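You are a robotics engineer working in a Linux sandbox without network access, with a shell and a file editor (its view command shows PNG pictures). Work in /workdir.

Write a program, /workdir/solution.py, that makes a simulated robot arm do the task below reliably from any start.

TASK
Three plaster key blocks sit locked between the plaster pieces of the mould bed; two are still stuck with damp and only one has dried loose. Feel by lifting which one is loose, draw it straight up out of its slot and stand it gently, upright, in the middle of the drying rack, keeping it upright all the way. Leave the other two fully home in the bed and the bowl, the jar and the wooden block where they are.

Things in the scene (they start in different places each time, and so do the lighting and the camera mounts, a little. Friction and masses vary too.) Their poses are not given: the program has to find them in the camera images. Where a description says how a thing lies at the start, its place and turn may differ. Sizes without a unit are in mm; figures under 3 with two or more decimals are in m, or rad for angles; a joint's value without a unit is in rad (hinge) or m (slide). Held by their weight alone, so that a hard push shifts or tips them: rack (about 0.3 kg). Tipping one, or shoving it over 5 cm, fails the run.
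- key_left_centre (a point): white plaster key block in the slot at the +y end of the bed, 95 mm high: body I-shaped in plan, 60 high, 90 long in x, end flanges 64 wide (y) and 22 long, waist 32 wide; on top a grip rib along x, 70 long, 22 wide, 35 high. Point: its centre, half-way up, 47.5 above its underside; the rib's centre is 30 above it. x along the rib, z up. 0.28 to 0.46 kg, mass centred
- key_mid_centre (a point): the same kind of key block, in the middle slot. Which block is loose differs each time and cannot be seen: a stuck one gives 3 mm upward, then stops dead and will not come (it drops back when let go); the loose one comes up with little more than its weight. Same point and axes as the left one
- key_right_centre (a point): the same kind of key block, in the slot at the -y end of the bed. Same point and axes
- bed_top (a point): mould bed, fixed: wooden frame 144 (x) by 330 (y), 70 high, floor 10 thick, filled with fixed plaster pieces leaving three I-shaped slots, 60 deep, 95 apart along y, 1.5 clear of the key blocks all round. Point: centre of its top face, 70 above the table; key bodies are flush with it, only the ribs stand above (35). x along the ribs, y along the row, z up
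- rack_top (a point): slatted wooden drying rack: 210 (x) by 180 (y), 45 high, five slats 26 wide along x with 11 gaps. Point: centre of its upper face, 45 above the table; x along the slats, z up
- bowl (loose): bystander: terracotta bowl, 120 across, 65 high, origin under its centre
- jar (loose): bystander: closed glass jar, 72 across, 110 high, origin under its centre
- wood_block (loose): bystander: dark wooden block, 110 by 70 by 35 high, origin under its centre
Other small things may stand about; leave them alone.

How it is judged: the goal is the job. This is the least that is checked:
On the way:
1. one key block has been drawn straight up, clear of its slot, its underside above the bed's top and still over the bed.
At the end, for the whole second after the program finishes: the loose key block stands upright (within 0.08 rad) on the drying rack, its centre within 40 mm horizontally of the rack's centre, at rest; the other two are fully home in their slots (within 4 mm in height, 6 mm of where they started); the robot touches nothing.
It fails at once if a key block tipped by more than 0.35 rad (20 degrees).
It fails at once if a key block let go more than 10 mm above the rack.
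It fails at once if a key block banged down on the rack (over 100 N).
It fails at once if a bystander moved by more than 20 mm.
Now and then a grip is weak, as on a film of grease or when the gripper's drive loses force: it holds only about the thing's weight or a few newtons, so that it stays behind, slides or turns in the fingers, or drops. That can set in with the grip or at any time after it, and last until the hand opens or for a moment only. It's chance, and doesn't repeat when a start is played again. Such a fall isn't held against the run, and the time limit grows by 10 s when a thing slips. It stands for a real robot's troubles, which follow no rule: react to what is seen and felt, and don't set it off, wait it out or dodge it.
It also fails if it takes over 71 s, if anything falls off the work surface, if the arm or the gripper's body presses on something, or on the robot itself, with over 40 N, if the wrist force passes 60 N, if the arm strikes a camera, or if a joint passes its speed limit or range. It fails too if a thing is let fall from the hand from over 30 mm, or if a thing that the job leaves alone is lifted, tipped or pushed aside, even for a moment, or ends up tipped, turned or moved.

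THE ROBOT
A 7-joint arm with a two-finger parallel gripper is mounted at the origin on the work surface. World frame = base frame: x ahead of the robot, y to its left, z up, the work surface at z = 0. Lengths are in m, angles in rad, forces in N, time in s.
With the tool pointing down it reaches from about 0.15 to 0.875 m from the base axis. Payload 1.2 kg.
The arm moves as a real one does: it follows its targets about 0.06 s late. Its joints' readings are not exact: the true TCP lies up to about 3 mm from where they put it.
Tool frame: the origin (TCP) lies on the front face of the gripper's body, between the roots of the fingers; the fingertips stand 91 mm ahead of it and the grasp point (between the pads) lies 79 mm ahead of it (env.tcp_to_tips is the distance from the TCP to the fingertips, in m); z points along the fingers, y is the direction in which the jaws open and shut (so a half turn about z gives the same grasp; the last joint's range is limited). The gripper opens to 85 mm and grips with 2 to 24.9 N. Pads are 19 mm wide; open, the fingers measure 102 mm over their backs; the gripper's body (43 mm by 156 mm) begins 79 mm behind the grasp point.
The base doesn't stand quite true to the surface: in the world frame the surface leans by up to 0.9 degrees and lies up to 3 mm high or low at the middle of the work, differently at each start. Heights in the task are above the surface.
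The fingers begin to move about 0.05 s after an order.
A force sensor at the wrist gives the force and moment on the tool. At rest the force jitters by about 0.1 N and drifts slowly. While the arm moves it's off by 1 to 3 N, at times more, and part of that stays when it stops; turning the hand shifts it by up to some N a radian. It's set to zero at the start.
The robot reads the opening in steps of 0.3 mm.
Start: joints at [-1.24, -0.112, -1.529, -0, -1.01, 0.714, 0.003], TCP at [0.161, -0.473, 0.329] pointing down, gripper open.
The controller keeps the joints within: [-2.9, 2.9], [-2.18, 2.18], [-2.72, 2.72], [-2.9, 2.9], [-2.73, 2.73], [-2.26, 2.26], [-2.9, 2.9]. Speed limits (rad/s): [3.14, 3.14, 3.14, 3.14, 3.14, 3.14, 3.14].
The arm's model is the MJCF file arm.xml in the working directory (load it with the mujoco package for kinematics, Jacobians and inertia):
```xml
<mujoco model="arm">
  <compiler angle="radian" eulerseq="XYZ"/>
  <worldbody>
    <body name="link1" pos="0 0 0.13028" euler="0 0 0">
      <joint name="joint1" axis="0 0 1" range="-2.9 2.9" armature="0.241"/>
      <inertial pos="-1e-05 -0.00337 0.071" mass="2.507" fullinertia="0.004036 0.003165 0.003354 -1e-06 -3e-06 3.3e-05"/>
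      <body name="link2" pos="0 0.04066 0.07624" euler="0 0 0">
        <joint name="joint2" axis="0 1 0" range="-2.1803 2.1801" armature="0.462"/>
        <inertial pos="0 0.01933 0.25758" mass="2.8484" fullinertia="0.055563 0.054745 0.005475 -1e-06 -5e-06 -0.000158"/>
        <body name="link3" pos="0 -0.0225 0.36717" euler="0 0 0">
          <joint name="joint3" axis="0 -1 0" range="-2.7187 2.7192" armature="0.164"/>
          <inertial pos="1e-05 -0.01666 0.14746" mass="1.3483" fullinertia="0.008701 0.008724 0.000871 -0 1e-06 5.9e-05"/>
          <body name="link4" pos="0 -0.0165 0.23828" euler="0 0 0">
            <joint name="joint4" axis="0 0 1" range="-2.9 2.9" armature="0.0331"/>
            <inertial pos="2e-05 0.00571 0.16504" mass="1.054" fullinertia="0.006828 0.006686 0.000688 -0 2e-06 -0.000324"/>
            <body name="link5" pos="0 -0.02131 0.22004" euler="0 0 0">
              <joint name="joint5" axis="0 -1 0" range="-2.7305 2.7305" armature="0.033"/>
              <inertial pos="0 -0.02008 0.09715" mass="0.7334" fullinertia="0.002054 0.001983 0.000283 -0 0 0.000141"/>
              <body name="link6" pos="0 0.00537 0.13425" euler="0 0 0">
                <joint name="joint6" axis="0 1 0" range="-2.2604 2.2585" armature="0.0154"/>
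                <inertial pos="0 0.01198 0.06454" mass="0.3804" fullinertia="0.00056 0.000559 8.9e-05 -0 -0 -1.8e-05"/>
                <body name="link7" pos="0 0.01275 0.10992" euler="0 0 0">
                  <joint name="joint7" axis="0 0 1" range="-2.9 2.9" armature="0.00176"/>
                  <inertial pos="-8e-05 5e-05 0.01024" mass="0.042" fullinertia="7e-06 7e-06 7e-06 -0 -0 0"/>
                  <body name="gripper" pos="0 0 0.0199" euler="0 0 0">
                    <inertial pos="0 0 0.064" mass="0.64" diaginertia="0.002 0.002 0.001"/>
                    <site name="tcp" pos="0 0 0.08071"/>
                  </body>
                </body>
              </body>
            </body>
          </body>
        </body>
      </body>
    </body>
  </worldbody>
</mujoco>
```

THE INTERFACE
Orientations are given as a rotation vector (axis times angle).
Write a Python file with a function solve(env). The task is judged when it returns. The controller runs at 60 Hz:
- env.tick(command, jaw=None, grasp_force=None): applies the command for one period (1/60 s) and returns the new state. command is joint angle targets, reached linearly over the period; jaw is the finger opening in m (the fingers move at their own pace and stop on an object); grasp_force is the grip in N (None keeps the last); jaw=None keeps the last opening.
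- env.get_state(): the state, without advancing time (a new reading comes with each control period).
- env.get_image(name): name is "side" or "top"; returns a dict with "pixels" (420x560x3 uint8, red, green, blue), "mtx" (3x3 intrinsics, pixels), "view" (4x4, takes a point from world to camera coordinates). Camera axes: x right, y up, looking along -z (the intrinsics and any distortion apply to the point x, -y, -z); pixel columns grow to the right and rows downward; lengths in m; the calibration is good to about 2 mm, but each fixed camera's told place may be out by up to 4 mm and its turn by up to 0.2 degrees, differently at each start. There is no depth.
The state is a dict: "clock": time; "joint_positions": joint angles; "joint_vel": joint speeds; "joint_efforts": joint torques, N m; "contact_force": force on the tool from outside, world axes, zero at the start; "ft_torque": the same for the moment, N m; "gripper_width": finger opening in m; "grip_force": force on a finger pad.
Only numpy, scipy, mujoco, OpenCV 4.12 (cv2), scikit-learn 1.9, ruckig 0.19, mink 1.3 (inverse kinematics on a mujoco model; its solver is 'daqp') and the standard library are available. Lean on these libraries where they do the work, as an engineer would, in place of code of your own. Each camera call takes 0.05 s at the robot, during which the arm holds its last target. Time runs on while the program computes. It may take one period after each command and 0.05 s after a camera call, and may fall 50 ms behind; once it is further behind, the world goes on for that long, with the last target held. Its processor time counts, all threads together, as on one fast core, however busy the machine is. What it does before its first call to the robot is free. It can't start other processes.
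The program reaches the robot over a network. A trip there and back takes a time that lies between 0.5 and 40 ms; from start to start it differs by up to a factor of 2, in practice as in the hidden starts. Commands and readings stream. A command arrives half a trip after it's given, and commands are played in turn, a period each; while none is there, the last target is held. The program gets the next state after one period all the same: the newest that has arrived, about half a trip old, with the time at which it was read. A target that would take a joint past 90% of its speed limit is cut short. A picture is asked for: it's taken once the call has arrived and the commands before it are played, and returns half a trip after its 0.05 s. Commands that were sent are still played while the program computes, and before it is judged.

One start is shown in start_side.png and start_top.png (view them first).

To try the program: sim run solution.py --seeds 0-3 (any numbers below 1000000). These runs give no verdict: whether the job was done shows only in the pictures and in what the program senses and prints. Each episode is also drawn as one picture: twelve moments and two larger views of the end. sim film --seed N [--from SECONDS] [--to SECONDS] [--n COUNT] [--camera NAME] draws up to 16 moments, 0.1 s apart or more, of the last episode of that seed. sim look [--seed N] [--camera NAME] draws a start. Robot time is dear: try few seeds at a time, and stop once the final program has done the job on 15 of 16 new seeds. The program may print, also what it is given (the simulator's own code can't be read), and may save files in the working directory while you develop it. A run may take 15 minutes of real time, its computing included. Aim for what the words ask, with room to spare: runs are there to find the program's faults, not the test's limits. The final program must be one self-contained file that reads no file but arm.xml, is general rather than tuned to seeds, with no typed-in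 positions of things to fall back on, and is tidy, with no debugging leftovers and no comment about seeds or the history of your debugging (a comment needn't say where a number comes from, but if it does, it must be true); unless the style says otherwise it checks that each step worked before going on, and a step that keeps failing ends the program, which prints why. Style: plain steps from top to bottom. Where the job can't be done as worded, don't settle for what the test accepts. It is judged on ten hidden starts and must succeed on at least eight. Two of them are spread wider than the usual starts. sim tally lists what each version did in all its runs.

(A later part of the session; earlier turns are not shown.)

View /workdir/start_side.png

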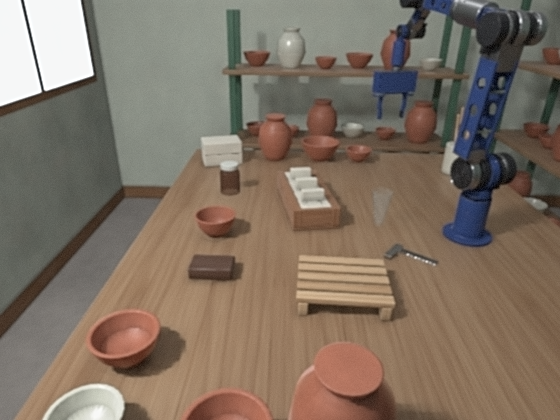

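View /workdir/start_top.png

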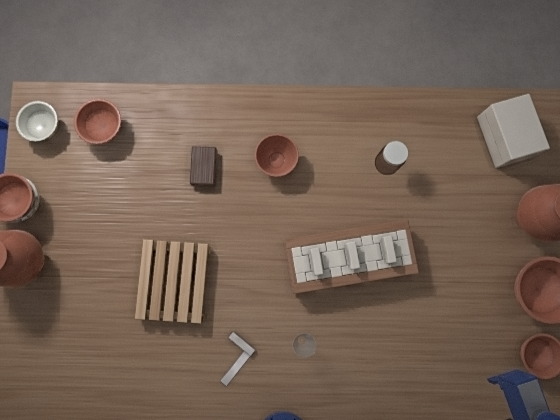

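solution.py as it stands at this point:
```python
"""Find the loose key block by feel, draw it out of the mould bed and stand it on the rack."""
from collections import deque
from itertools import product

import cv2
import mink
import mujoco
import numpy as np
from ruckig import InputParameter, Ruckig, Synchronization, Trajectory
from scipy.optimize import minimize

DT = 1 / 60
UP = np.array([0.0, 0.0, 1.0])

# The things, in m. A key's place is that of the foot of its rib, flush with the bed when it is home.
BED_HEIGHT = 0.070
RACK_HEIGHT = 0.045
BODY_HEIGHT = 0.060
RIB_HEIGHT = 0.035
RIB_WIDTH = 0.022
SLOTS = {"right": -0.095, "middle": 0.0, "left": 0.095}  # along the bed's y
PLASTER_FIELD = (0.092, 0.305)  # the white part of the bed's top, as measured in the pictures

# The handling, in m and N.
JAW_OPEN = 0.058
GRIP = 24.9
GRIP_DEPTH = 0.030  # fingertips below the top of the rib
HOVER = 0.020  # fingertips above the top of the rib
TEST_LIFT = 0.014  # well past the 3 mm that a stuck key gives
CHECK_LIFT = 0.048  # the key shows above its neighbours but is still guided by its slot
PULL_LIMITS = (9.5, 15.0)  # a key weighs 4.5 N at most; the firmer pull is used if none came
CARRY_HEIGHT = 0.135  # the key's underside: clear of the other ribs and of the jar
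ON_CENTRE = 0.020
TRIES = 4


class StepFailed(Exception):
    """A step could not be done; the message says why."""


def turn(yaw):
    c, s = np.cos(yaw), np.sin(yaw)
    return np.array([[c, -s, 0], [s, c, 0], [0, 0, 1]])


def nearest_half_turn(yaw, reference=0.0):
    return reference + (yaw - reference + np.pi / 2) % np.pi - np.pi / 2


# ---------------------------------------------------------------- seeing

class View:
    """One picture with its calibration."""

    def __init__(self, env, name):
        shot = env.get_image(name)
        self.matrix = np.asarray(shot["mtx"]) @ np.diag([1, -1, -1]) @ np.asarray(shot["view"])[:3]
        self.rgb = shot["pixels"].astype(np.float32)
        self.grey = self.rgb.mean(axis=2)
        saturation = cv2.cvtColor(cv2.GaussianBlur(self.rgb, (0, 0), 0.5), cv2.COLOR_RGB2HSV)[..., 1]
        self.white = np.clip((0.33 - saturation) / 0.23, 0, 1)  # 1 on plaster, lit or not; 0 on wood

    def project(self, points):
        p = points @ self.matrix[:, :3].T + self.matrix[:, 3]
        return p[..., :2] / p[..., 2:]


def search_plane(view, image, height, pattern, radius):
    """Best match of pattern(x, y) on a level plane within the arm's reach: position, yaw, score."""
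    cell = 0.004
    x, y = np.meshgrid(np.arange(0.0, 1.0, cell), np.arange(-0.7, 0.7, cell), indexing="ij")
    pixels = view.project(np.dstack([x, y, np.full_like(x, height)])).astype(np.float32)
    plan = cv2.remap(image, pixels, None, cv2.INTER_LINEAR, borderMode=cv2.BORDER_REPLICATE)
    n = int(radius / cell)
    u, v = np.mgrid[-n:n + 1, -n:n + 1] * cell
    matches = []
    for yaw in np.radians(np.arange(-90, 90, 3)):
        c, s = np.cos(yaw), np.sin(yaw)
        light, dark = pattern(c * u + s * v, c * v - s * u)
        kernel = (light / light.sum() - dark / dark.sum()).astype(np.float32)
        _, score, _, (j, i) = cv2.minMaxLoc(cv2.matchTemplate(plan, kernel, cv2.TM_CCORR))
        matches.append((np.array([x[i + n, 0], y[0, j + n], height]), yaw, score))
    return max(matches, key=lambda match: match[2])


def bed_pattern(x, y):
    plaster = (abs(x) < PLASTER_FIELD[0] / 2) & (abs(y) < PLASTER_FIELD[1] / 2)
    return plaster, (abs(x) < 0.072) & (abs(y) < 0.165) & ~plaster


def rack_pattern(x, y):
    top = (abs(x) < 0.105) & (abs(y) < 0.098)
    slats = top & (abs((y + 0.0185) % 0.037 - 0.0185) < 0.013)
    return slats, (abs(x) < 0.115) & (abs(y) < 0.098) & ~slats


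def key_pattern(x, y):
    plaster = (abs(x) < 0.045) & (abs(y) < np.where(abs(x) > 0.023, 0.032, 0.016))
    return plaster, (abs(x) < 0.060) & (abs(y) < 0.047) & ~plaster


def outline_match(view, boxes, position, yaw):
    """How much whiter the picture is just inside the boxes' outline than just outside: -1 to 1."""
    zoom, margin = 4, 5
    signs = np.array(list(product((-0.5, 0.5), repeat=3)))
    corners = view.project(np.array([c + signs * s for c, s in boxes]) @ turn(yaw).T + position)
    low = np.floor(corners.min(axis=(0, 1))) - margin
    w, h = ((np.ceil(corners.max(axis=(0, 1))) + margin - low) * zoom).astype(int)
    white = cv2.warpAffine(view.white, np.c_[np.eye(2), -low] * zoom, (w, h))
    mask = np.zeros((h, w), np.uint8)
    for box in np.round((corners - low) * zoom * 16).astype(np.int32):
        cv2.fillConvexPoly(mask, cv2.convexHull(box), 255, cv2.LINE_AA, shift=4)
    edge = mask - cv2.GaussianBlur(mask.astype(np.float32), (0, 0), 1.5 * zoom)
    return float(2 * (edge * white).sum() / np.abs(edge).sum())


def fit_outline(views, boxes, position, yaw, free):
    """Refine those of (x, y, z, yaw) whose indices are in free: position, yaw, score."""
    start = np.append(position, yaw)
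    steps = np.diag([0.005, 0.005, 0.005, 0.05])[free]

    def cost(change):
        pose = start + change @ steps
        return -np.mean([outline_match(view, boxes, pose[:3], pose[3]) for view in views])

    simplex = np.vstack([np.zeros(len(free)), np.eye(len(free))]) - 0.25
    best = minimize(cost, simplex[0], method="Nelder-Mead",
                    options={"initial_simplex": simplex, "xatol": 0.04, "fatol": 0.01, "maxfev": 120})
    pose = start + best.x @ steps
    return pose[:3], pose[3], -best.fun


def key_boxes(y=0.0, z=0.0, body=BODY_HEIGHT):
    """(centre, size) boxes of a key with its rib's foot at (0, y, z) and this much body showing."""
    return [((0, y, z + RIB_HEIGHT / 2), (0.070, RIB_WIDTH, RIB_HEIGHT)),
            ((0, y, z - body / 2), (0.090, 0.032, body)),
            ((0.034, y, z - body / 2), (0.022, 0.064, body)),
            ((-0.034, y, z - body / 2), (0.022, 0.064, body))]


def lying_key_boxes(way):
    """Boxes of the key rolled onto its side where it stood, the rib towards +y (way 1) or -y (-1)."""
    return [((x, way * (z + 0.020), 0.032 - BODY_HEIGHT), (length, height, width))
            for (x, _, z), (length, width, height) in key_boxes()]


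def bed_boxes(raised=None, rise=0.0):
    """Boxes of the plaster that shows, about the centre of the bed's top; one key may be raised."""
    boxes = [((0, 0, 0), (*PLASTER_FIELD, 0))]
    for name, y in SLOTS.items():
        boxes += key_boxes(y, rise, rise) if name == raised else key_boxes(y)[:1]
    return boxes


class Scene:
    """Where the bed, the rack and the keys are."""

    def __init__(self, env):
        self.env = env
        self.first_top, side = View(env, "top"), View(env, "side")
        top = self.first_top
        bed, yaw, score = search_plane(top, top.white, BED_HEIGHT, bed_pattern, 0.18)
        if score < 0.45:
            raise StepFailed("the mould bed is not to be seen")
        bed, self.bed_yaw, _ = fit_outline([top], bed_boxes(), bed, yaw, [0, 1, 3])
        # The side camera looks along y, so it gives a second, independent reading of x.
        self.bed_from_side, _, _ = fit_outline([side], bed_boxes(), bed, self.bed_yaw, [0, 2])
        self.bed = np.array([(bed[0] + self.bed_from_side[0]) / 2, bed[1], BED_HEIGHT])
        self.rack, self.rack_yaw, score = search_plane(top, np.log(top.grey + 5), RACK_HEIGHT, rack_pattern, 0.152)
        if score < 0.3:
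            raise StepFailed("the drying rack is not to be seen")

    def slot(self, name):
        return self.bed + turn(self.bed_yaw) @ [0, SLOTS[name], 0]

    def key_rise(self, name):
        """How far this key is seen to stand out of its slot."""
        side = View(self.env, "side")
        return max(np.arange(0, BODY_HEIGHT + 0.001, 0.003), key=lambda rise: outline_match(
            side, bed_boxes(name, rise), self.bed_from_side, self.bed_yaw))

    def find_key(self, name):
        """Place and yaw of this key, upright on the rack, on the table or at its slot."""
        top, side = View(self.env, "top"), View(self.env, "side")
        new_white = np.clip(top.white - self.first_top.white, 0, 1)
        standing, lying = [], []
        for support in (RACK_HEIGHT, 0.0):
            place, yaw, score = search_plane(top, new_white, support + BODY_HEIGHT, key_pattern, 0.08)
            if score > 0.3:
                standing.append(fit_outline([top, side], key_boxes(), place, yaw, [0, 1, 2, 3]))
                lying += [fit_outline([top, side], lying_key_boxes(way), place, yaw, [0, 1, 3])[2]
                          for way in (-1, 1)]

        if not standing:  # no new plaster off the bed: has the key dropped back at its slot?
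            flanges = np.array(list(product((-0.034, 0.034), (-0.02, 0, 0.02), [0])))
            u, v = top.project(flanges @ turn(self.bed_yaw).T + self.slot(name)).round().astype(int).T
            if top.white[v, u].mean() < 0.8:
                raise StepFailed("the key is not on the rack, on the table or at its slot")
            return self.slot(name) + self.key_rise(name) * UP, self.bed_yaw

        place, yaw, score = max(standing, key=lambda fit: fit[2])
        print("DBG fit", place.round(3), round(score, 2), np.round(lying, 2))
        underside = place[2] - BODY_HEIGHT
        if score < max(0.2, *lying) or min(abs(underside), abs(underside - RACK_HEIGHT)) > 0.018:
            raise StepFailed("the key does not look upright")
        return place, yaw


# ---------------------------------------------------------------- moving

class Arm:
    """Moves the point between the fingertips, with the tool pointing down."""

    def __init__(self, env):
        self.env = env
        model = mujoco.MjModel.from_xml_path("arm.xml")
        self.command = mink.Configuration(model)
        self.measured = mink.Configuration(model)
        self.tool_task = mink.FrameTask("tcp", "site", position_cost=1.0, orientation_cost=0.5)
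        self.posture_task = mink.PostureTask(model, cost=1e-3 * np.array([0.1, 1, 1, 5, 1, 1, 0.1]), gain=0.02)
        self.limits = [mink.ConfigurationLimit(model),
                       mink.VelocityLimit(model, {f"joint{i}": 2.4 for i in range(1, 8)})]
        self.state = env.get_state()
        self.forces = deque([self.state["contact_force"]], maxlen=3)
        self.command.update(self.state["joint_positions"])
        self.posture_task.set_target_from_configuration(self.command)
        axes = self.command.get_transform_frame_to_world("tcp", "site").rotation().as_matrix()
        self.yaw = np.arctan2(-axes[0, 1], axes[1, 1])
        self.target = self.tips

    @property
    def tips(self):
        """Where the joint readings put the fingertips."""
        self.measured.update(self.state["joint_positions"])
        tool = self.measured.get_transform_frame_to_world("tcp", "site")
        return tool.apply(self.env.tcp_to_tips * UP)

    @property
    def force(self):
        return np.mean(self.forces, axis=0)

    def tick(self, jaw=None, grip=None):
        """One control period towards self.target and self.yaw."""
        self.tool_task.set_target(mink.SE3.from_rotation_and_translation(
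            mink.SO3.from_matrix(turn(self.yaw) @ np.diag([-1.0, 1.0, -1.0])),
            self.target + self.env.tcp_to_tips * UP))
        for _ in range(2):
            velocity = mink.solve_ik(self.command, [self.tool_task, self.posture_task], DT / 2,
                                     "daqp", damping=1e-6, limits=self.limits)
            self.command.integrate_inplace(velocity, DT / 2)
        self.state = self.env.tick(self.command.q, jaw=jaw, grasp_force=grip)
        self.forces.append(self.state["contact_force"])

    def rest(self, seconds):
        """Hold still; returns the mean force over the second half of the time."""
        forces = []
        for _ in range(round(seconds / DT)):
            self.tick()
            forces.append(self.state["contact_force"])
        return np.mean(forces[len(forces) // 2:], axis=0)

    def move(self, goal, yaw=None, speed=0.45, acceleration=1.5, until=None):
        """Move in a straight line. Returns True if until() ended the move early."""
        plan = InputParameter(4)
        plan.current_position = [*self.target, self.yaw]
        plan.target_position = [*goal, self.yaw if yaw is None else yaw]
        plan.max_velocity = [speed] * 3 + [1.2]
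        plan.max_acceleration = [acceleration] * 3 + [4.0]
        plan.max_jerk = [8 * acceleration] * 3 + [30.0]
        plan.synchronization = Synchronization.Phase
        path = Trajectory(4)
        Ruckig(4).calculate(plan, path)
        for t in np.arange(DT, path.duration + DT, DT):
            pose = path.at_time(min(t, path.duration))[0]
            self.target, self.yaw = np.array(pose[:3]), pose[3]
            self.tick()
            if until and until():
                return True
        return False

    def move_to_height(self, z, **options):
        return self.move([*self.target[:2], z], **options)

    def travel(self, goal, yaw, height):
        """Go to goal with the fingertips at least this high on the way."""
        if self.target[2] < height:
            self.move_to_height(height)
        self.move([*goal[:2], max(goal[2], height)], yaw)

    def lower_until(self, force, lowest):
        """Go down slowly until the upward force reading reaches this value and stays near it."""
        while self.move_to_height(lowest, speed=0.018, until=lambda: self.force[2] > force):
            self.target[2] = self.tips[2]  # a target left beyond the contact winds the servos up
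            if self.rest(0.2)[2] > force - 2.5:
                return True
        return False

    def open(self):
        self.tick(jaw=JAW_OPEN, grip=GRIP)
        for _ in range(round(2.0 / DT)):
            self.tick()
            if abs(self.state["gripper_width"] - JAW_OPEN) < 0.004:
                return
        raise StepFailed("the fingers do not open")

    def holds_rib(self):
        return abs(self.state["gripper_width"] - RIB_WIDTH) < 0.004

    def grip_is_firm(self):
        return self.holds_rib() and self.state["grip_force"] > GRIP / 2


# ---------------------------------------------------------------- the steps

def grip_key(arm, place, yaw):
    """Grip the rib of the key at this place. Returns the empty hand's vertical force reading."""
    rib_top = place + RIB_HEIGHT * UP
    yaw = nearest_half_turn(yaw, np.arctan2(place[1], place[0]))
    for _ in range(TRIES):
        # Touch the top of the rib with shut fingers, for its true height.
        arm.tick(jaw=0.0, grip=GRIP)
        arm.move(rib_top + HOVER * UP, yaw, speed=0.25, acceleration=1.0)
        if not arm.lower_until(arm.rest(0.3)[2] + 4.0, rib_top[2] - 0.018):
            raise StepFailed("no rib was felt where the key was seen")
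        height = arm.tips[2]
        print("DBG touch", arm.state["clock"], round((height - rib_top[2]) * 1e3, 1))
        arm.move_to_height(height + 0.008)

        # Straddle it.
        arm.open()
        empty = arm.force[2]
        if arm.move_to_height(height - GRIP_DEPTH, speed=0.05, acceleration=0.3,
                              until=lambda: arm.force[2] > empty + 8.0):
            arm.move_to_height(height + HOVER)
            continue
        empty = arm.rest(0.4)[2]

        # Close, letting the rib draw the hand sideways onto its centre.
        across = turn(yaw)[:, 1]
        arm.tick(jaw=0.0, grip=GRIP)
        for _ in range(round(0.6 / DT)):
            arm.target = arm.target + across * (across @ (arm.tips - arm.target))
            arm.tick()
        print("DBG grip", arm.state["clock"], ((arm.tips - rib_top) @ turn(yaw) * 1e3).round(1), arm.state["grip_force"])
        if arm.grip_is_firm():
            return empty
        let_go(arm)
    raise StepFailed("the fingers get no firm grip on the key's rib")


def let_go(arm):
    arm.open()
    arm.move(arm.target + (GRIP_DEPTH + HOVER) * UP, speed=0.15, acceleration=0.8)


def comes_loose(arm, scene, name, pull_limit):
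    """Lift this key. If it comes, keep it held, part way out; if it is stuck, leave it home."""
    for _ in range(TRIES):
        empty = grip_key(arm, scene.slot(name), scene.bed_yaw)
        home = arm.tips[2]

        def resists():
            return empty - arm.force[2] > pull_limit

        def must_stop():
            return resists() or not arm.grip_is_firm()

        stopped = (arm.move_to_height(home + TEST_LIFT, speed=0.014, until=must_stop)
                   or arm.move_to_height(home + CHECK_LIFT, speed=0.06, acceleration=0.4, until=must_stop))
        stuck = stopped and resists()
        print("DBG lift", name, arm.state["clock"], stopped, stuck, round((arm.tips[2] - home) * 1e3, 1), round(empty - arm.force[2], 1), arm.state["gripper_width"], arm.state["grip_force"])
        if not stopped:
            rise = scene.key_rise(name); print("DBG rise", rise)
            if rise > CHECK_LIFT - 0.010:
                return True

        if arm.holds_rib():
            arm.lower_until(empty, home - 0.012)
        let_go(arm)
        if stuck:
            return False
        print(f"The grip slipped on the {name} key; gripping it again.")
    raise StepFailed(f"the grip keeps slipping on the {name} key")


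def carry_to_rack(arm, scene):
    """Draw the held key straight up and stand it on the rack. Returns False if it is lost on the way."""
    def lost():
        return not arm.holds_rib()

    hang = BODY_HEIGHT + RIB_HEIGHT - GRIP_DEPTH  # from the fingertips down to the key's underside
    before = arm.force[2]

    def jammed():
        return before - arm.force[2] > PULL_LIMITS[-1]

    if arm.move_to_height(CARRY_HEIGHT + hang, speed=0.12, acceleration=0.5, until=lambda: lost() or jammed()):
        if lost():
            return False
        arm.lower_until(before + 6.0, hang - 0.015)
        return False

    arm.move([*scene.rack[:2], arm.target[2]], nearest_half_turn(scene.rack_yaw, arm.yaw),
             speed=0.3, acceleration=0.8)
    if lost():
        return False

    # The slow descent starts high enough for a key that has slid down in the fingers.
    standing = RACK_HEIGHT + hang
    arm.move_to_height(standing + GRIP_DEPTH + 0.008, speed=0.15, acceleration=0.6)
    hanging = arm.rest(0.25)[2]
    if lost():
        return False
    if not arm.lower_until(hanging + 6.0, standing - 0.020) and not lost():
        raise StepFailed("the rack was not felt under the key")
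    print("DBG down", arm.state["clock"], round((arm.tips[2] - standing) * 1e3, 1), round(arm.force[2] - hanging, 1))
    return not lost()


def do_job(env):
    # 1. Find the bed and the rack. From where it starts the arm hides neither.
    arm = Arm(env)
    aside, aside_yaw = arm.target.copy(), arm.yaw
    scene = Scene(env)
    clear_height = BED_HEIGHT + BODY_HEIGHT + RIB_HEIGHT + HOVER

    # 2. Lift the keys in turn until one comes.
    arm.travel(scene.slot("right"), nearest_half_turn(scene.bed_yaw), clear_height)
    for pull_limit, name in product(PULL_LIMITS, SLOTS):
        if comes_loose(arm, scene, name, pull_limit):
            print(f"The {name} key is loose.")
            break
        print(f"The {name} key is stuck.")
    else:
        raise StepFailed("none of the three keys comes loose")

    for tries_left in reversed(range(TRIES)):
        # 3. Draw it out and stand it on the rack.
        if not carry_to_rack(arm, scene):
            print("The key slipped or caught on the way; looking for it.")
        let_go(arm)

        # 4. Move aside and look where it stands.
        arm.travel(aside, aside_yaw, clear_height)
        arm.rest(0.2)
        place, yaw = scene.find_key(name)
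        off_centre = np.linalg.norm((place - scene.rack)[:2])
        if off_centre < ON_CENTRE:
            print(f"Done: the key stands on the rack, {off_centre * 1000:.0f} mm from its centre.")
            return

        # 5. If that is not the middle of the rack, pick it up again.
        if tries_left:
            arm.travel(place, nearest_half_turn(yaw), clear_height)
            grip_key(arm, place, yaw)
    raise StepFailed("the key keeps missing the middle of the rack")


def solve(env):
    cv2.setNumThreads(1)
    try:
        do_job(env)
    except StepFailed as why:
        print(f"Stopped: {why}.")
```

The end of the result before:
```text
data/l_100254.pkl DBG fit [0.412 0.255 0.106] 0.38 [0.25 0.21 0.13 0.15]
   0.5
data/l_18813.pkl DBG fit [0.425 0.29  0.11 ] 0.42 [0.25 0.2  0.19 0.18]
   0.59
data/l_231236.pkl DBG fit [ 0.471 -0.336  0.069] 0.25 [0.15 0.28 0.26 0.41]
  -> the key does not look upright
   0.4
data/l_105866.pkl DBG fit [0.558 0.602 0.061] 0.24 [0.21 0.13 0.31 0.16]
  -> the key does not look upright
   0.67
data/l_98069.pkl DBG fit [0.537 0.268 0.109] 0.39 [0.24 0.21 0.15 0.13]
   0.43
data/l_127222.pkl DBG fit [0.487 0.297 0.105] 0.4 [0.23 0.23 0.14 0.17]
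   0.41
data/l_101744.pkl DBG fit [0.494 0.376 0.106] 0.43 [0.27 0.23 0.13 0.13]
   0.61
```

```bash
cd /workdir; python - <<'E'
import re
s=open('solution.py').read()
def R(a,b):
    global s
    assert a in s,a
    s=s.replace(a,b)
R('''        if not stopped:
            rise = scene.key_rise(name); print("DBG rise", rise)
            if rise > CHECK_LIFT - 0.010:
                return True
''','''        # Fingers sliding up a stuck rib feel like a loose key, so see that it really came along.
        if not stopped and scene.key_rise(name) > CHECK_LIFT - 0.010:
            return True
''')
s=''.join(l for l in s.splitlines(True) if 'DBG' not in l)
R('''def nearest_half_turn(yaw, reference=0.0):
    return reference + (yaw - reference + np.pi / 2) % np.pi - np.pi / 2


''','')
R("    yaw = nearest_half_turn(yaw, np.arctan2(place[1], place[0]))\n","")
R('''nearest_half_turn(scene.rack_yaw, arm.yaw),
             speed''','scene.rack_yaw, speed')
R('nearest_half_turn(scene.bed_yaw), clear_height','scene.bed_yaw')
R('nearest_half_turn(yaw), clear_height','yaw')
R('aside_yaw, clear_height','aside_yaw')
R("    clear_height = BED_HEIGHT + BODY_HEIGHT + RIB_HEIGHT + HOVER\n","")
R('''    def travel(self, goal, yaw, height):
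        """Go to goal with the fingertips at least this high on the way."""
        if self.target[2] < height:
            self.move_to_height(height)
        self.move([*goal[:2], max(goal[2], height)], yaw)
''','''    def travel(self, place, yaw):
        """Rise clear of everything on the table, then go over this place."""
        self.move_to_height(TRAVEL_HEIGHT)
        self.move([*place[:2], TRAVEL_HEIGHT], yaw)
''')
R("ON_CENTRE = 0.020\n","TRAVEL_HEIGHT = 0.235  # the fingertips of the empty hand\nON_CENTRE = 0.020  # a key farther than this from the rack's centre is placed again\n")
R("arm.lower_until(empty, home","arm.lower_until(empty + 2.5, home")
R('''        if lost():
            return False
        arm.lower_until(before + 6.0, hang - 0.015)
''','''        if not lost():
            arm.lower_until(before + SET_DOWN_FORCE, hang - 0.015)
''')
R("hanging + 6.0","hanging + SET_DOWN_FORCE")
R("CARRY_HEIGHT =","SET_DOWN_FORCE = 6.0  # a key's weight and a light press\nCARRY_HEIGHT =")
open('solution.py','w').write(s)
E
sim run solution.py --seeds 100-107
```

```text
seed 100: ran (21.61 s, 0.63 s of it while the program computed)
  peaks (forces smoothed over 0.04 s; joint_speed as a share of its limit): {'wrist_N': 6.86, 'joint_speed': 0.48}
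  printed:
    The right key is loose.
    Done: the key stands on the rack, 6 mm from its centre.
seed 101: ran (38.48 s, 0.58 s of it while the program computed)
  peaks (forces smoothed over 0.04 s; joint_speed as a share of its limit): {'wrist_N': 14.3, 'joint_speed': 0.44}
  printed:
    The right key is stuck.
    The middle key is stuck.
    The left key is loose.
    Done: the key stands on the rack, 2 mm from its centre.
seed 102: ran (30.82 s, 0.76 s of it while the program computed)
  peaks (forces smoothed over 0.04 s; joint_speed as a share of its limit): {'wrist_N': 13.37, 'joint_speed': 0.49}
  printed:
    The right key is stuck.
    The middle key is loose.
    Done: the key stands on the rack, 3 mm from its centre.
seed 103: ran (31.74 s, 0.73 s of it while the program computed)
  peaks (forces smoothed over 0.04 s; joint_speed as a share of its limit): {'wrist_N': 14.91, 'joint_speed': 0.58}
  printed:
    The right key is stuck.
    The middle key is loose.
    Done: the key stands on the rack, 5 mm from its centre.
seed 104: ran (21.59 s, 0.66 s of it while the program computed)
  peaks (forces smoothed over 0.04 s; joint_speed as a share of its limit): {'wrist_N': 4.94, 'joint_speed': 0.45}
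  printed:
    The right key is loose.
    Done: the key stands on the rack, 3 mm from its centre.
seed 105: ran (21.44 s, 0.63 s of it while the program computed)
  peaks (forces smoothed over 0.04 s; joint_speed as a share of its limit): {'wrist_N': 5.02, 'joint_speed': 0.45}
  printed:
    The right key is loose.
    Done: the key stands on the rack, 3 mm from its centre.
seed 106: ran (39.17 s, 0.71 s of it while the program computed)
  peaks (forces smoothed over 0.04 s; joint_speed as a share of its limit): {'wrist_N': 15.24, 'joint_speed': 0.54}
  printed:
    The right key is stuck.
    The middle key is stuck.
    The left key is loose.
    Done: the key stands on the rack, 4 mm from its centre.
seed 107: ran (36.61 s, 0.65 s of it while the program computed)
  peaks (forces smoothed over 0.04 s; joint_speed as a share of its limit): {'wrist_N': 14.32, 'joint_speed': 0.5}
  printed:
    The right key is stuck.
    The middle key is loose.
    Done: the key stands on the rack, 6 mm from its centre.
seed 100 drawn, picture: /workdir/pics/film_30_100.png
seed 101 drawn, picture: /workdir/pics/film_30_101.png
seed 102 drawn, picture: /workdir/pics/film_30_102.png
seed 103 drawn, picture: /workdir/pics/film_30_103.png
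seed 104 drawn, picture: /workdir/pics/film_30_104.png
seed 105 drawn, picture: /workdir/pics/film_30_105.png
seed 106 drawn, picture: /workdir/pics/film_30_106.png
seed 107 drawn, picture: /workdir/pics/film_30_107.png
8 run
```

```bash
cd /workdir; sim run solution.py --seeds 108-115 | grep -v drawn; sim tally; python -c "
import cv2,numpy as np,glob
I=[cv2.imread(glob.glob(f'pics/film_*_{s}.png')[0]) for s in range(100,116)]
I=[np.hstack([i[800:1060,110:490],i[820:1080,780:1080]]) for i in I]; I+=[I[0]*0]*2
cv2.imwrite('m.png',np.vstack([np.hstack(I[i:i+3]) for i in range(0,18,3)]))"
```

View /workdir/m.png

```bash
cd /workdir; cat solution.py
```

```text
seed 108: ran (21.65 s, 0.7 s of it while the program computed)
  peaks (forces smoothed over 0.04 s; joint_speed as a share of its limit): {'wrist_N': 6.68, 'joint_speed': 0.5}
  printed:
    The right key is loose.
    Done: the key stands on the rack, 2 mm from its centre.
seed 109: ran (37.78 s, 0.61 s of it while the program computed)
  peaks (forces smoothed over 0.04 s; joint_speed as a share of its limit): {'wrist_N': 15.62, 'joint_speed': 0.45}
  printed:
    The right key is stuck.
    The middle key is stuck.
    The left key is loose.
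    Done: the key stands on the rack, 8 mm from its centre.
seed 110: ran (21.84 s, 0.8 s of it while the program computed)
  peaks (forces smoothed over 0.04 s; joint_speed as a share of its limit): {'wrist_N': 5.97, 'joint_speed': 0.44}
  printed:
    The right key is loose.
    Done: the key stands on the rack, 7 mm from its centre.
seed 111: stopped at 81.00 s: out of time (81.0 s, 0.16 s of it while the program computed)
  peaks (forces smoothed over 0.04 s; joint_speed as a share of its limit): {'wrist_N': 14.93, 'joint_speed': 0.3}
  printed:
    The right key is stuck.
seed 112: ran (30.44 s, 0.63 s of it while the program computed)
  peaks (forces smoothed over 0.04 s; joint_speed as a share of its limit): {'wrist_N': 13.75, 'joint_speed': 0.47}
  printed:
    The right key is stuck.
    The middle key is loose.
    Done: the key stands on the rack, 3 mm from its centre.
seed 113: ran (44.97 s, 0.66 s of it while the program computed)
  peaks (forces smoothed over 0.04 s; joint_speed as a share of its limit): {'wrist_N': 13.7, 'joint_speed': 0.48}
  printed:
    The right key is stuck.
    The middle key is stuck.
    The left key is loose.
    Done: the key stands on the rack, 1 mm from its centre.
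seed 114: ran (23.32 s, 0.67 s of it while the program computed)
  peaks (forces smoothed over 0.04 s; joint_speed as a share of its limit): {'wrist_N': 5.45, 'joint_speed': 0.48}
  printed:
    The right key is loose.
    Done: the key stands on the rack, 9 mm from its centre.
seed 115: ran (22.31 s, 0.72 s of it while the program computed)
  peaks (forces smoothed over 0.04 s; joint_speed as a share of its limit): {'wrist_N': 5.97, 'joint_speed': 0.47}
  printed:
    The right key is loose.
    Done: the key stands on the rack, 2 mm from its centre.
8 run
version 1, cap.py: 8 runs, on seeds 0-7; peak wrist force 0 N, highest fall 0 mm, largest shift of a thing to be left alone 0 mm
version 2, dev.py: 4 runs, on seeds 0-3; peak wrist force 20 N, highest fall 0 mm, largest shift of a thing to be left alone 0 mm
version 3, dev.py: 6 runs, on seeds 1-6; peak wrist force 15 N, highest fall 1 mm, largest shift of a thing to be left alone 0 mm
version 4, inj.py: 1 runs, on seeds 1; peak wrist force 6 N, highest fall 26 mm, largest shift of a thing to be left alone 0 mm
version 5, inj.py: 1 runs, on seeds 0; peak wrist force 6 N, highest fall 109 mm, largest shift of a thing to be left alone 0 mm
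version 6, inj.py: 1 runs, on seeds 6; peak wrist force 6 N, highest fall 52 mm, largest shift of a thing to be left alone 0 mm
version 7, inj.py: 1 runs, on seeds 5; peak wrist force 14 N, highest fall 44 mm, largest shift of a thing to be left alone 0 mm
version 8, solution.py as it stands: 16 runs, on seeds 100-115; peak wrist force 16 N, highest fall 0 mm, largest shift of a thing to be left alone 0 mm
```

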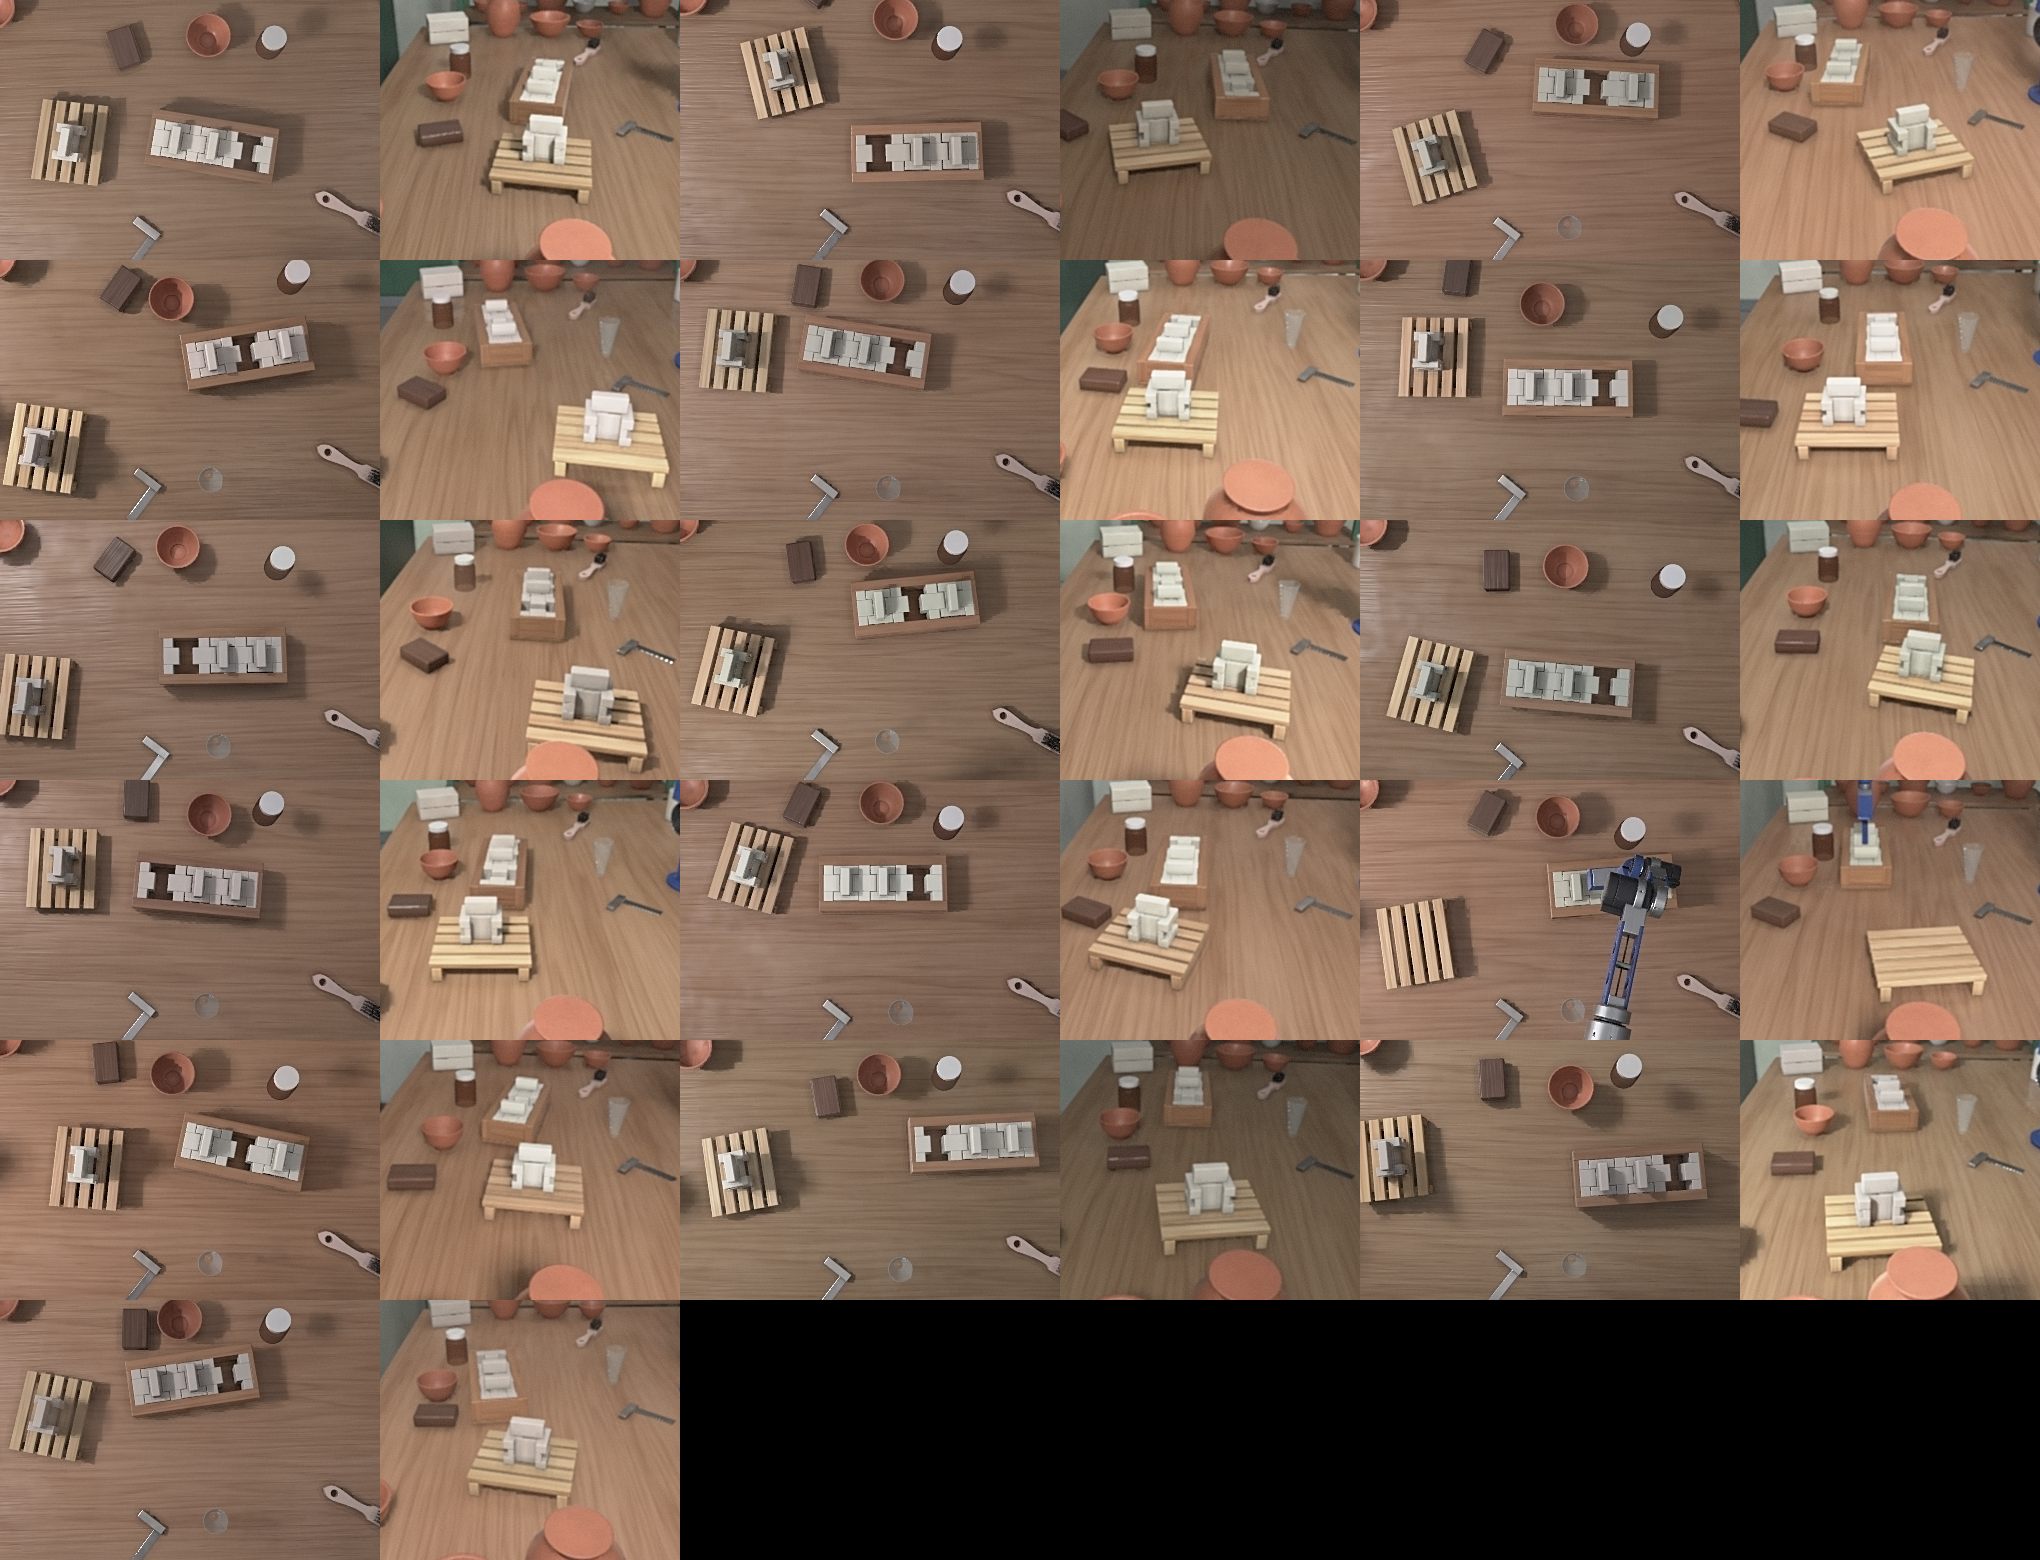

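```text
"""Find the loose key block by feel, draw it out of the mould bed and stand it on the rack."""
from collections import deque
from itertools import product

import cv2
import mink
import mujoco
import numpy as np
from ruckig import InputParameter, Ruckig, Synchronization, Trajectory
from scipy.optimize import minimize

DT = 1 / 60
UP = np.array([0.0, 0.0, 1.0])

# The things, in m. A key's place is that of the foot of its rib, flush with the bed when it is home.
BED_HEIGHT = 0.070
RACK_HEIGHT = 0.045
BODY_HEIGHT = 0.060
RIB_HEIGHT = 0.035
RIB_WIDTH = 0.022
SLOTS = {"right": -0.095, "middle": 0.0, "left": 0.095}  # along the bed's y
PLASTER_FIELD = (0.092, 0.305)  # the white part of the bed's top, as measured in the pictures

# The handling, in m and N.
JAW_OPEN = 0.058
GRIP = 24.9
GRIP_DEPTH = 0.030  # fingertips below the top of the rib
HOVER = 0.020  # fingertips above the top of the rib
TEST_LIFT = 0.014  # well past the 3 mm that a stuck key gives
CHECK_LIFT = 0.048  # the key shows above its neighbours but is still guided by its slot
PULL_LIMITS = (9.5, 15.0)  # a key weighs 4.5 N at most; the firmer pull is used if none came
SET_DOWN_FORCE = 6.0  # a key's weight and a light press
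CARRY_HEIGHT = 0.135  # the key's underside: clear of the other ribs and of the jar
TRAVEL_HEIGHT = 0.235  # the fingertips of the empty hand
ON_CENTRE = 0.020  # a key farther than this from the rack's centre is placed again
TRIES = 4


class StepFailed(Exception):
    """A step could not be done; the message says why."""


def turn(yaw):
    c, s = np.cos(yaw), np.sin(yaw)
    return np.array([[c, -s, 0], [s, c, 0], [0, 0, 1]])


# ---------------------------------------------------------------- seeing

class View:
    """One picture with its calibration."""

    def __init__(self, env, name):
        shot = env.get_image(name)
        self.matrix = np.asarray(shot["mtx"]) @ np.diag([1, -1, -1]) @ np.asarray(shot["view"])[:3]
        self.rgb = shot["pixels"].astype(np.float32)
        self.grey = self.rgb.mean(axis=2)
        saturation = cv2.cvtColor(cv2.GaussianBlur(self.rgb, (0, 0), 0.5), cv2.COLOR_RGB2HSV)[..., 1]
        self.white = np.clip((0.33 - saturation) / 0.23, 0, 1)  # 1 on plaster, lit or not; 0 on wood

    def project(self, points):
        p = points @ self.matrix[:, :3].T + self.matrix[:, 3]
        return p[..., :2] / p[..., 2:]


def search_plane(view, image, height, pattern, radius):
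    """Best match of pattern(x, y) on a level plane within the arm's reach: position, yaw, score."""
    cell = 0.004
    x, y = np.meshgrid(np.arange(0.0, 1.0, cell), np.arange(-0.7, 0.7, cell), indexing="ij")
    pixels = view.project(np.dstack([x, y, np.full_like(x, height)])).astype(np.float32)
    plan = cv2.remap(image, pixels, None, cv2.INTER_LINEAR, borderMode=cv2.BORDER_REPLICATE)
    n = int(radius / cell)
    u, v = np.mgrid[-n:n + 1, -n:n + 1] * cell
    matches = []
    for yaw in np.radians(np.arange(-90, 90, 3)):
        c, s = np.cos(yaw), np.sin(yaw)
        light, dark = pattern(c * u + s * v, c * v - s * u)
        kernel = (light / light.sum() - dark / dark.sum()).astype(np.float32)
        _, score, _, (j, i) = cv2.minMaxLoc(cv2.matchTemplate(plan, kernel, cv2.TM_CCORR))
        matches.append((np.array([x[i + n, 0], y[0, j + n], height]), yaw, score))
    return max(matches, key=lambda match: match[2])


def bed_pattern(x, y):
    plaster = (abs(x) < PLASTER_FIELD[0] / 2) & (abs(y) < PLASTER_FIELD[1] / 2)
    return plaster, (abs(x) < 0.072) & (abs(y) < 0.165) & ~plaster


def rack_pattern(x, y):
    top = (abs(x) < 0.105) & (abs(y) < 0.098)
    slats = top & (abs((y + 0.0185) % 0.037 - 0.0185) < 0.013)
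    return slats, (abs(x) < 0.115) & (abs(y) < 0.098) & ~slats


def key_pattern(x, y):
    plaster = (abs(x) < 0.045) & (abs(y) < np.where(abs(x) > 0.023, 0.032, 0.016))
    return plaster, (abs(x) < 0.060) & (abs(y) < 0.047) & ~plaster


def outline_match(view, boxes, position, yaw):
    """How much whiter the picture is just inside the boxes' outline than just outside: -1 to 1."""
    zoom, margin = 4, 5
    signs = np.array(list(product((-0.5, 0.5), repeat=3)))
    corners = view.project(np.array([c + signs * s for c, s in boxes]) @ turn(yaw).T + position)
    low = np.floor(corners.min(axis=(0, 1))) - margin
    w, h = ((np.ceil(corners.max(axis=(0, 1))) + margin - low) * zoom).astype(int)
    white = cv2.warpAffine(view.white, np.c_[np.eye(2), -low] * zoom, (w, h))
    mask = np.zeros((h, w), np.uint8)
    for box in np.round((corners - low) * zoom * 16).astype(np.int32):
        cv2.fillConvexPoly(mask, cv2.convexHull(box), 255, cv2.LINE_AA, shift=4)
    edge = mask - cv2.GaussianBlur(mask.astype(np.float32), (0, 0), 1.5 * zoom)
    return float(2 * (edge * white).sum() / np.abs(edge).sum())


def fit_outline(views, boxes, position, yaw, free):
    """Refine those of (x, y, z, yaw) whose indices are in free: position, yaw, score."""
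    start = np.append(position, yaw)
    steps = np.diag([0.005, 0.005, 0.005, 0.05])[free]

    def cost(change):
        pose = start + change @ steps
        return -np.mean([outline_match(view, boxes, pose[:3], pose[3]) for view in views])

    simplex = np.vstack([np.zeros(len(free)), np.eye(len(free))]) - 0.25
    best = minimize(cost, simplex[0], method="Nelder-Mead",
                    options={"initial_simplex": simplex, "xatol": 0.04, "fatol": 0.01, "maxfev": 120})
    pose = start + best.x @ steps
    return pose[:3], pose[3], -best.fun


def key_boxes(y=0.0, z=0.0, body=BODY_HEIGHT):
    """(centre, size) boxes of a key with its rib's foot at (0, y, z) and this much body showing."""
    return [((0, y, z + RIB_HEIGHT / 2), (0.070, RIB_WIDTH, RIB_HEIGHT)),
            ((0, y, z - body / 2), (0.090, 0.032, body)),
            ((0.034, y, z - body / 2), (0.022, 0.064, body)),
            ((-0.034, y, z - body / 2), (0.022, 0.064, body))]


def lying_key_boxes(way):
    """Boxes of the key rolled onto its side where it stood, the rib towards +y (way 1) or -y (-1)."""
    return [((x, way * (z + 0.020), 0.032 - BODY_HEIGHT), (length, height, width))
            for (x, _, z), (length, width, height) in key_boxes()]


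def bed_boxes(raised=None, rise=0.0):
    """Boxes of the plaster that shows, about the centre of the bed's top; one key may be raised."""
    boxes = [((0, 0, 0), (*PLASTER_FIELD, 0))]
    for name, y in SLOTS.items():
        boxes += key_boxes(y, rise, rise) if name == raised else key_boxes(y)[:1]
    return boxes


class Scene:
    """Where the bed, the rack and the keys are."""

    def __init__(self, env):
        self.env = env
        self.first_top, side = View(env, "top"), View(env, "side")
        top = self.first_top
        bed, yaw, score = search_plane(top, top.white, BED_HEIGHT, bed_pattern, 0.18)
        if score < 0.45:
            raise StepFailed("the mould bed is not to be seen")
        bed, self.bed_yaw, _ = fit_outline([top], bed_boxes(), bed, yaw, [0, 1, 3])
        # The side camera looks along y, so it gives a second, independent reading of x.
        self.bed_from_side, _, _ = fit_outline([side], bed_boxes(), bed, self.bed_yaw, [0, 2])
        self.bed = np.array([(bed[0] + self.bed_from_side[0]) / 2, bed[1], BED_HEIGHT])
        self.rack, self.rack_yaw, score = search_plane(top, np.log(top.grey + 5), RACK_HEIGHT, rack_pattern, 0.152)
        if score < 0.3:
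            raise StepFailed("the drying rack is not to be seen")

    def slot(self, name):
        return self.bed + turn(self.bed_yaw) @ [0, SLOTS[name], 0]

    def key_rise(self, name):
        """How far this key is seen to stand out of its slot."""
        side = View(self.env, "side")
        return max(np.arange(0, BODY_HEIGHT + 0.001, 0.003), key=lambda rise: outline_match(
            side, bed_boxes(name, rise), self.bed_from_side, self.bed_yaw))

    def find_key(self, name):
        """Place and yaw of this key, upright on the rack, on the table or at its slot."""
        top, side = View(self.env, "top"), View(self.env, "side")
        new_white = np.clip(top.white - self.first_top.white, 0, 1)
        standing, lying = [], []
        for support in (RACK_HEIGHT, 0.0):
            place, yaw, score = search_plane(top, new_white, support + BODY_HEIGHT, key_pattern, 0.08)
            if score > 0.3:
                standing.append(fit_outline([top, side], key_boxes(), place, yaw, [0, 1, 2, 3]))
                lying += [fit_outline([top, side], lying_key_boxes(way), place, yaw, [0, 1, 3])[2]
                          for way in (-1, 1)]

        if not standing:  # no new plaster off the bed: has the key dropped back at its slot?
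            flanges = np.array(list(product((-0.034, 0.034), (-0.02, 0, 0.02), [0])))
            u, v = top.project(flanges @ turn(self.bed_yaw).T + self.slot(name)).round().astype(int).T
            if top.white[v, u].mean() < 0.8:
                raise StepFailed("the key is not on the rack, on the table or at its slot")
            return self.slot(name) + self.key_rise(name) * UP, self.bed_yaw

        place, yaw, score = max(standing, key=lambda fit: fit[2])
        underside = place[2] - BODY_HEIGHT
        if score < max(0.2, *lying) or min(abs(underside), abs(underside - RACK_HEIGHT)) > 0.018:
            raise StepFailed("the key does not look upright")
        return place, yaw


# ---------------------------------------------------------------- moving

class Arm:
    """Moves the point between the fingertips, with the tool pointing down."""

    def __init__(self, env):
        self.env = env
        model = mujoco.MjModel.from_xml_path("arm.xml")
        self.command = mink.Configuration(model)
        self.measured = mink.Configuration(model)
        self.tool_task = mink.FrameTask("tcp", "site", position_cost=1.0, orientation_cost=0.5)
        self.posture_task = mink.PostureTask(model, cost=1e-3 * np.array([0.1, 1, 1, 5, 1, 1, 0.1]), gain=0.02)
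        self.limits = [mink.ConfigurationLimit(model),
                       mink.VelocityLimit(model, {f"joint{i}": 2.4 for i in range(1, 8)})]
        self.state = env.get_state()
        self.forces = deque([self.state["contact_force"]], maxlen=3)
        self.command.update(self.state["joint_positions"])
        self.posture_task.set_target_from_configuration(self.command)
        axes = self.command.get_transform_frame_to_world("tcp", "site").rotation().as_matrix()
        self.yaw = np.arctan2(-axes[0, 1], axes[1, 1])
        self.target = self.tips

    @property
    def tips(self):
        """Where the joint readings put the fingertips."""
        self.measured.update(self.state["joint_positions"])
        tool = self.measured.get_transform_frame_to_world("tcp", "site")
        return tool.apply(self.env.tcp_to_tips * UP)

    @property
    def force(self):
        return np.mean(self.forces, axis=0)

    def tick(self, jaw=None, grip=None):
        """One control period towards self.target and self.yaw."""
        self.tool_task.set_target(mink.SE3.from_rotation_and_translation(
            mink.SO3.from_matrix(turn(self.yaw) @ np.diag([-1.0, 1.0, -1.0])),
            self.target + self.env.tcp_to_tips * UP))
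        for _ in range(2):
            velocity = mink.solve_ik(self.command, [self.tool_task, self.posture_task], DT / 2,
                                     "daqp", damping=1e-6, limits=self.limits)
            self.command.integrate_inplace(velocity, DT / 2)
        self.state = self.env.tick(self.command.q, jaw=jaw, grasp_force=grip)
        self.forces.append(self.state["contact_force"])

    def rest(self, seconds):
        """Hold still; returns the mean force over the second half of the time."""
        forces = []
        for _ in range(round(seconds / DT)):
            self.tick()
            forces.append(self.state["contact_force"])
        return np.mean(forces[len(forces) // 2:], axis=0)

    def move(self, goal, yaw=None, speed=0.45, acceleration=1.5, until=None):
        """Move in a straight line. Returns True if until() ended the move early."""
        plan = InputParameter(4)
        plan.current_position = [*self.target, self.yaw]
        plan.target_position = [*goal, self.yaw if yaw is None else yaw]
        plan.max_velocity = [speed] * 3 + [1.2]
        plan.max_acceleration = [acceleration] * 3 + [4.0]
        plan.max_jerk = [8 * acceleration] * 3 + [30.0]
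        plan.synchronization = Synchronization.Phase
        path = Trajectory(4)
        Ruckig(4).calculate(plan, path)
        for t in np.arange(DT, path.duration + DT, DT):
            pose = path.at_time(min(t, path.duration))[0]
            self.target, self.yaw = np.array(pose[:3]), pose[3]
            self.tick()
            if until and until():
                return True
        return False

    def move_to_height(self, z, **options):
        return self.move([*self.target[:2], z], **options)

    def travel(self, place, yaw):
        """Rise clear of everything on the table, then go over this place."""
        self.move_to_height(TRAVEL_HEIGHT)
        self.move([*place[:2], TRAVEL_HEIGHT], yaw)

    def lower_until(self, force, lowest):
        """Go down slowly until the upward force reading reaches this value and stays near it."""
        while self.move_to_height(lowest, speed=0.018, until=lambda: self.force[2] > force):
            self.target[2] = self.tips[2]  # a target left beyond the contact winds the servos up
            if self.rest(0.2)[2] > force - 2.5:
                return True
        return False

    def open(self):
        self.tick(jaw=JAW_OPEN, grip=GRIP)
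        for _ in range(round(2.0 / DT)):
            self.tick()
            if abs(self.state["gripper_width"] - JAW_OPEN) < 0.004:
                return
        raise StepFailed("the fingers do not open")

    def holds_rib(self):
        return abs(self.state["gripper_width"] - RIB_WIDTH) < 0.004

    def grip_is_firm(self):
        return self.holds_rib() and self.state["grip_force"] > GRIP / 2


# ---------------------------------------------------------------- the steps

def grip_key(arm, place, yaw):
    """Grip the rib of the key at this place. Returns the empty hand's vertical force reading."""
    rib_top = place + RIB_HEIGHT * UP
    for _ in range(TRIES):
        # Touch the top of the rib with shut fingers, for its true height.
        arm.tick(jaw=0.0, grip=GRIP)
        arm.move(rib_top + HOVER * UP, yaw, speed=0.25, acceleration=1.0)
        if not arm.lower_until(arm.rest(0.3)[2] + 4.0, rib_top[2] - 0.018):
            raise StepFailed("no rib was felt where the key was seen")
        height = arm.tips[2]
        arm.move_to_height(height + 0.008)

        # Straddle it.
        arm.open()
        empty = arm.force[2]
        if arm.move_to_height(height - GRIP_DEPTH, speed=0.05, acceleration=0.3,
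                              until=lambda: arm.force[2] > empty + 8.0):
            arm.move_to_height(height + HOVER)
            continue
        empty = arm.rest(0.4)[2]

        # Close, letting the rib draw the hand sideways onto its centre.
        across = turn(yaw)[:, 1]
        arm.tick(jaw=0.0, grip=GRIP)
        for _ in range(round(0.6 / DT)):
            arm.target = arm.target + across * (across @ (arm.tips - arm.target))
            arm.tick()
        if arm.grip_is_firm():
            return empty
        let_go(arm)
    raise StepFailed("the fingers get no firm grip on the key's rib")


def let_go(arm):
    arm.open()
    arm.move(arm.target + (GRIP_DEPTH + HOVER) * UP, speed=0.15, acceleration=0.8)


def comes_loose(arm, scene, name, pull_limit):
    """Lift this key. If it comes, keep it held, part way out; if it is stuck, leave it home."""
    for _ in range(TRIES):
        empty = grip_key(arm, scene.slot(name), scene.bed_yaw)
        home = arm.tips[2]

        def resists():
            return empty - arm.force[2] > pull_limit

        def must_stop():
            return resists() or not arm.grip_is_firm()

        stopped = (arm.move_to_height(home + TEST_LIFT, speed=0.014, until=must_stop)
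                   or arm.move_to_height(home + CHECK_LIFT, speed=0.06, acceleration=0.4, until=must_stop))
        stuck = stopped and resists()
        # Fingers sliding up a stuck rib feel like a loose key, so see that it really came along.
        if not stopped and scene.key_rise(name) > CHECK_LIFT - 0.010:
            return True

        if arm.holds_rib():
            arm.lower_until(empty + 2.5, home - 0.012)
        let_go(arm)
        if stuck:
            return False
        print(f"The grip slipped on the {name} key; gripping it again.")
    raise StepFailed(f"the grip keeps slipping on the {name} key")


def carry_to_rack(arm, scene):
    """Draw the held key straight up and stand it on the rack. Returns False if it is lost on the way."""
    def lost():
        return not arm.holds_rib()

    hang = BODY_HEIGHT + RIB_HEIGHT - GRIP_DEPTH  # from the fingertips down to the key's underside
    before = arm.force[2]

    def jammed():
        return before - arm.force[2] > PULL_LIMITS[-1]

    if arm.move_to_height(CARRY_HEIGHT + hang, speed=0.12, acceleration=0.5, until=lambda: lost() or jammed()):
        if not lost():
            arm.lower_until(before + SET_DOWN_FORCE, hang - 0.015)
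        return False

    arm.move([*scene.rack[:2], arm.target[2]], scene.rack_yaw, speed=0.3, acceleration=0.8)
    if lost():
        return False

    # The slow descent starts high enough for a key that has slid down in the fingers.
    standing = RACK_HEIGHT + hang
    arm.move_to_height(standing + GRIP_DEPTH + 0.008, speed=0.15, acceleration=0.6)
    hanging = arm.rest(0.25)[2]
    if lost():
        return False
    if not arm.lower_until(hanging + SET_DOWN_FORCE, standing - 0.020) and not lost():
        raise StepFailed("the rack was not felt under the key")
    return not lost()


def do_job(env):
    # 1. Find the bed and the rack. From where it starts the arm hides neither.
    arm = Arm(env)
    aside, aside_yaw = arm.target.copy(), arm.yaw
    scene = Scene(env)

    # 2. Lift the keys in turn until one comes.
    arm.travel(scene.slot("right"), scene.bed_yaw)
    for pull_limit, name in product(PULL_LIMITS, SLOTS):
        if comes_loose(arm, scene, name, pull_limit):
            print(f"The {name} key is loose.")
            break
        print(f"The {name} key is stuck.")
    else:
        raise StepFailed("none of the three keys comes loose")

    for tries_left in reversed(range(TRIES)):
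        # 3. Draw it out and stand it on the rack.
        if not carry_to_rack(arm, scene):
            print("The key slipped or caught on the way; looking for it.")
        let_go(arm)

        # 4. Move aside and look where it stands.
        arm.travel(aside, aside_yaw)
        arm.rest(0.2)
        place, yaw = scene.find_key(name)
        off_centre = np.linalg.norm((place - scene.rack)[:2])
        if off_centre < ON_CENTRE:
            print(f"Done: the key stands on the rack, {off_centre * 1000:.0f} mm from its centre.")
            return

        # 5. If that is not the middle of the rack, pick it up again.
        if tries_left:
            arm.travel(place, yaw)
            grip_key(arm, place, yaw)
    raise StepFailed("the key keeps missing the middle of the rack")


def solve(env):
    cv2.setNumThreads(1)
    try:
        do_job(env)
    except StepFailed as why:
        print(f"Stopped: {why}.")
```

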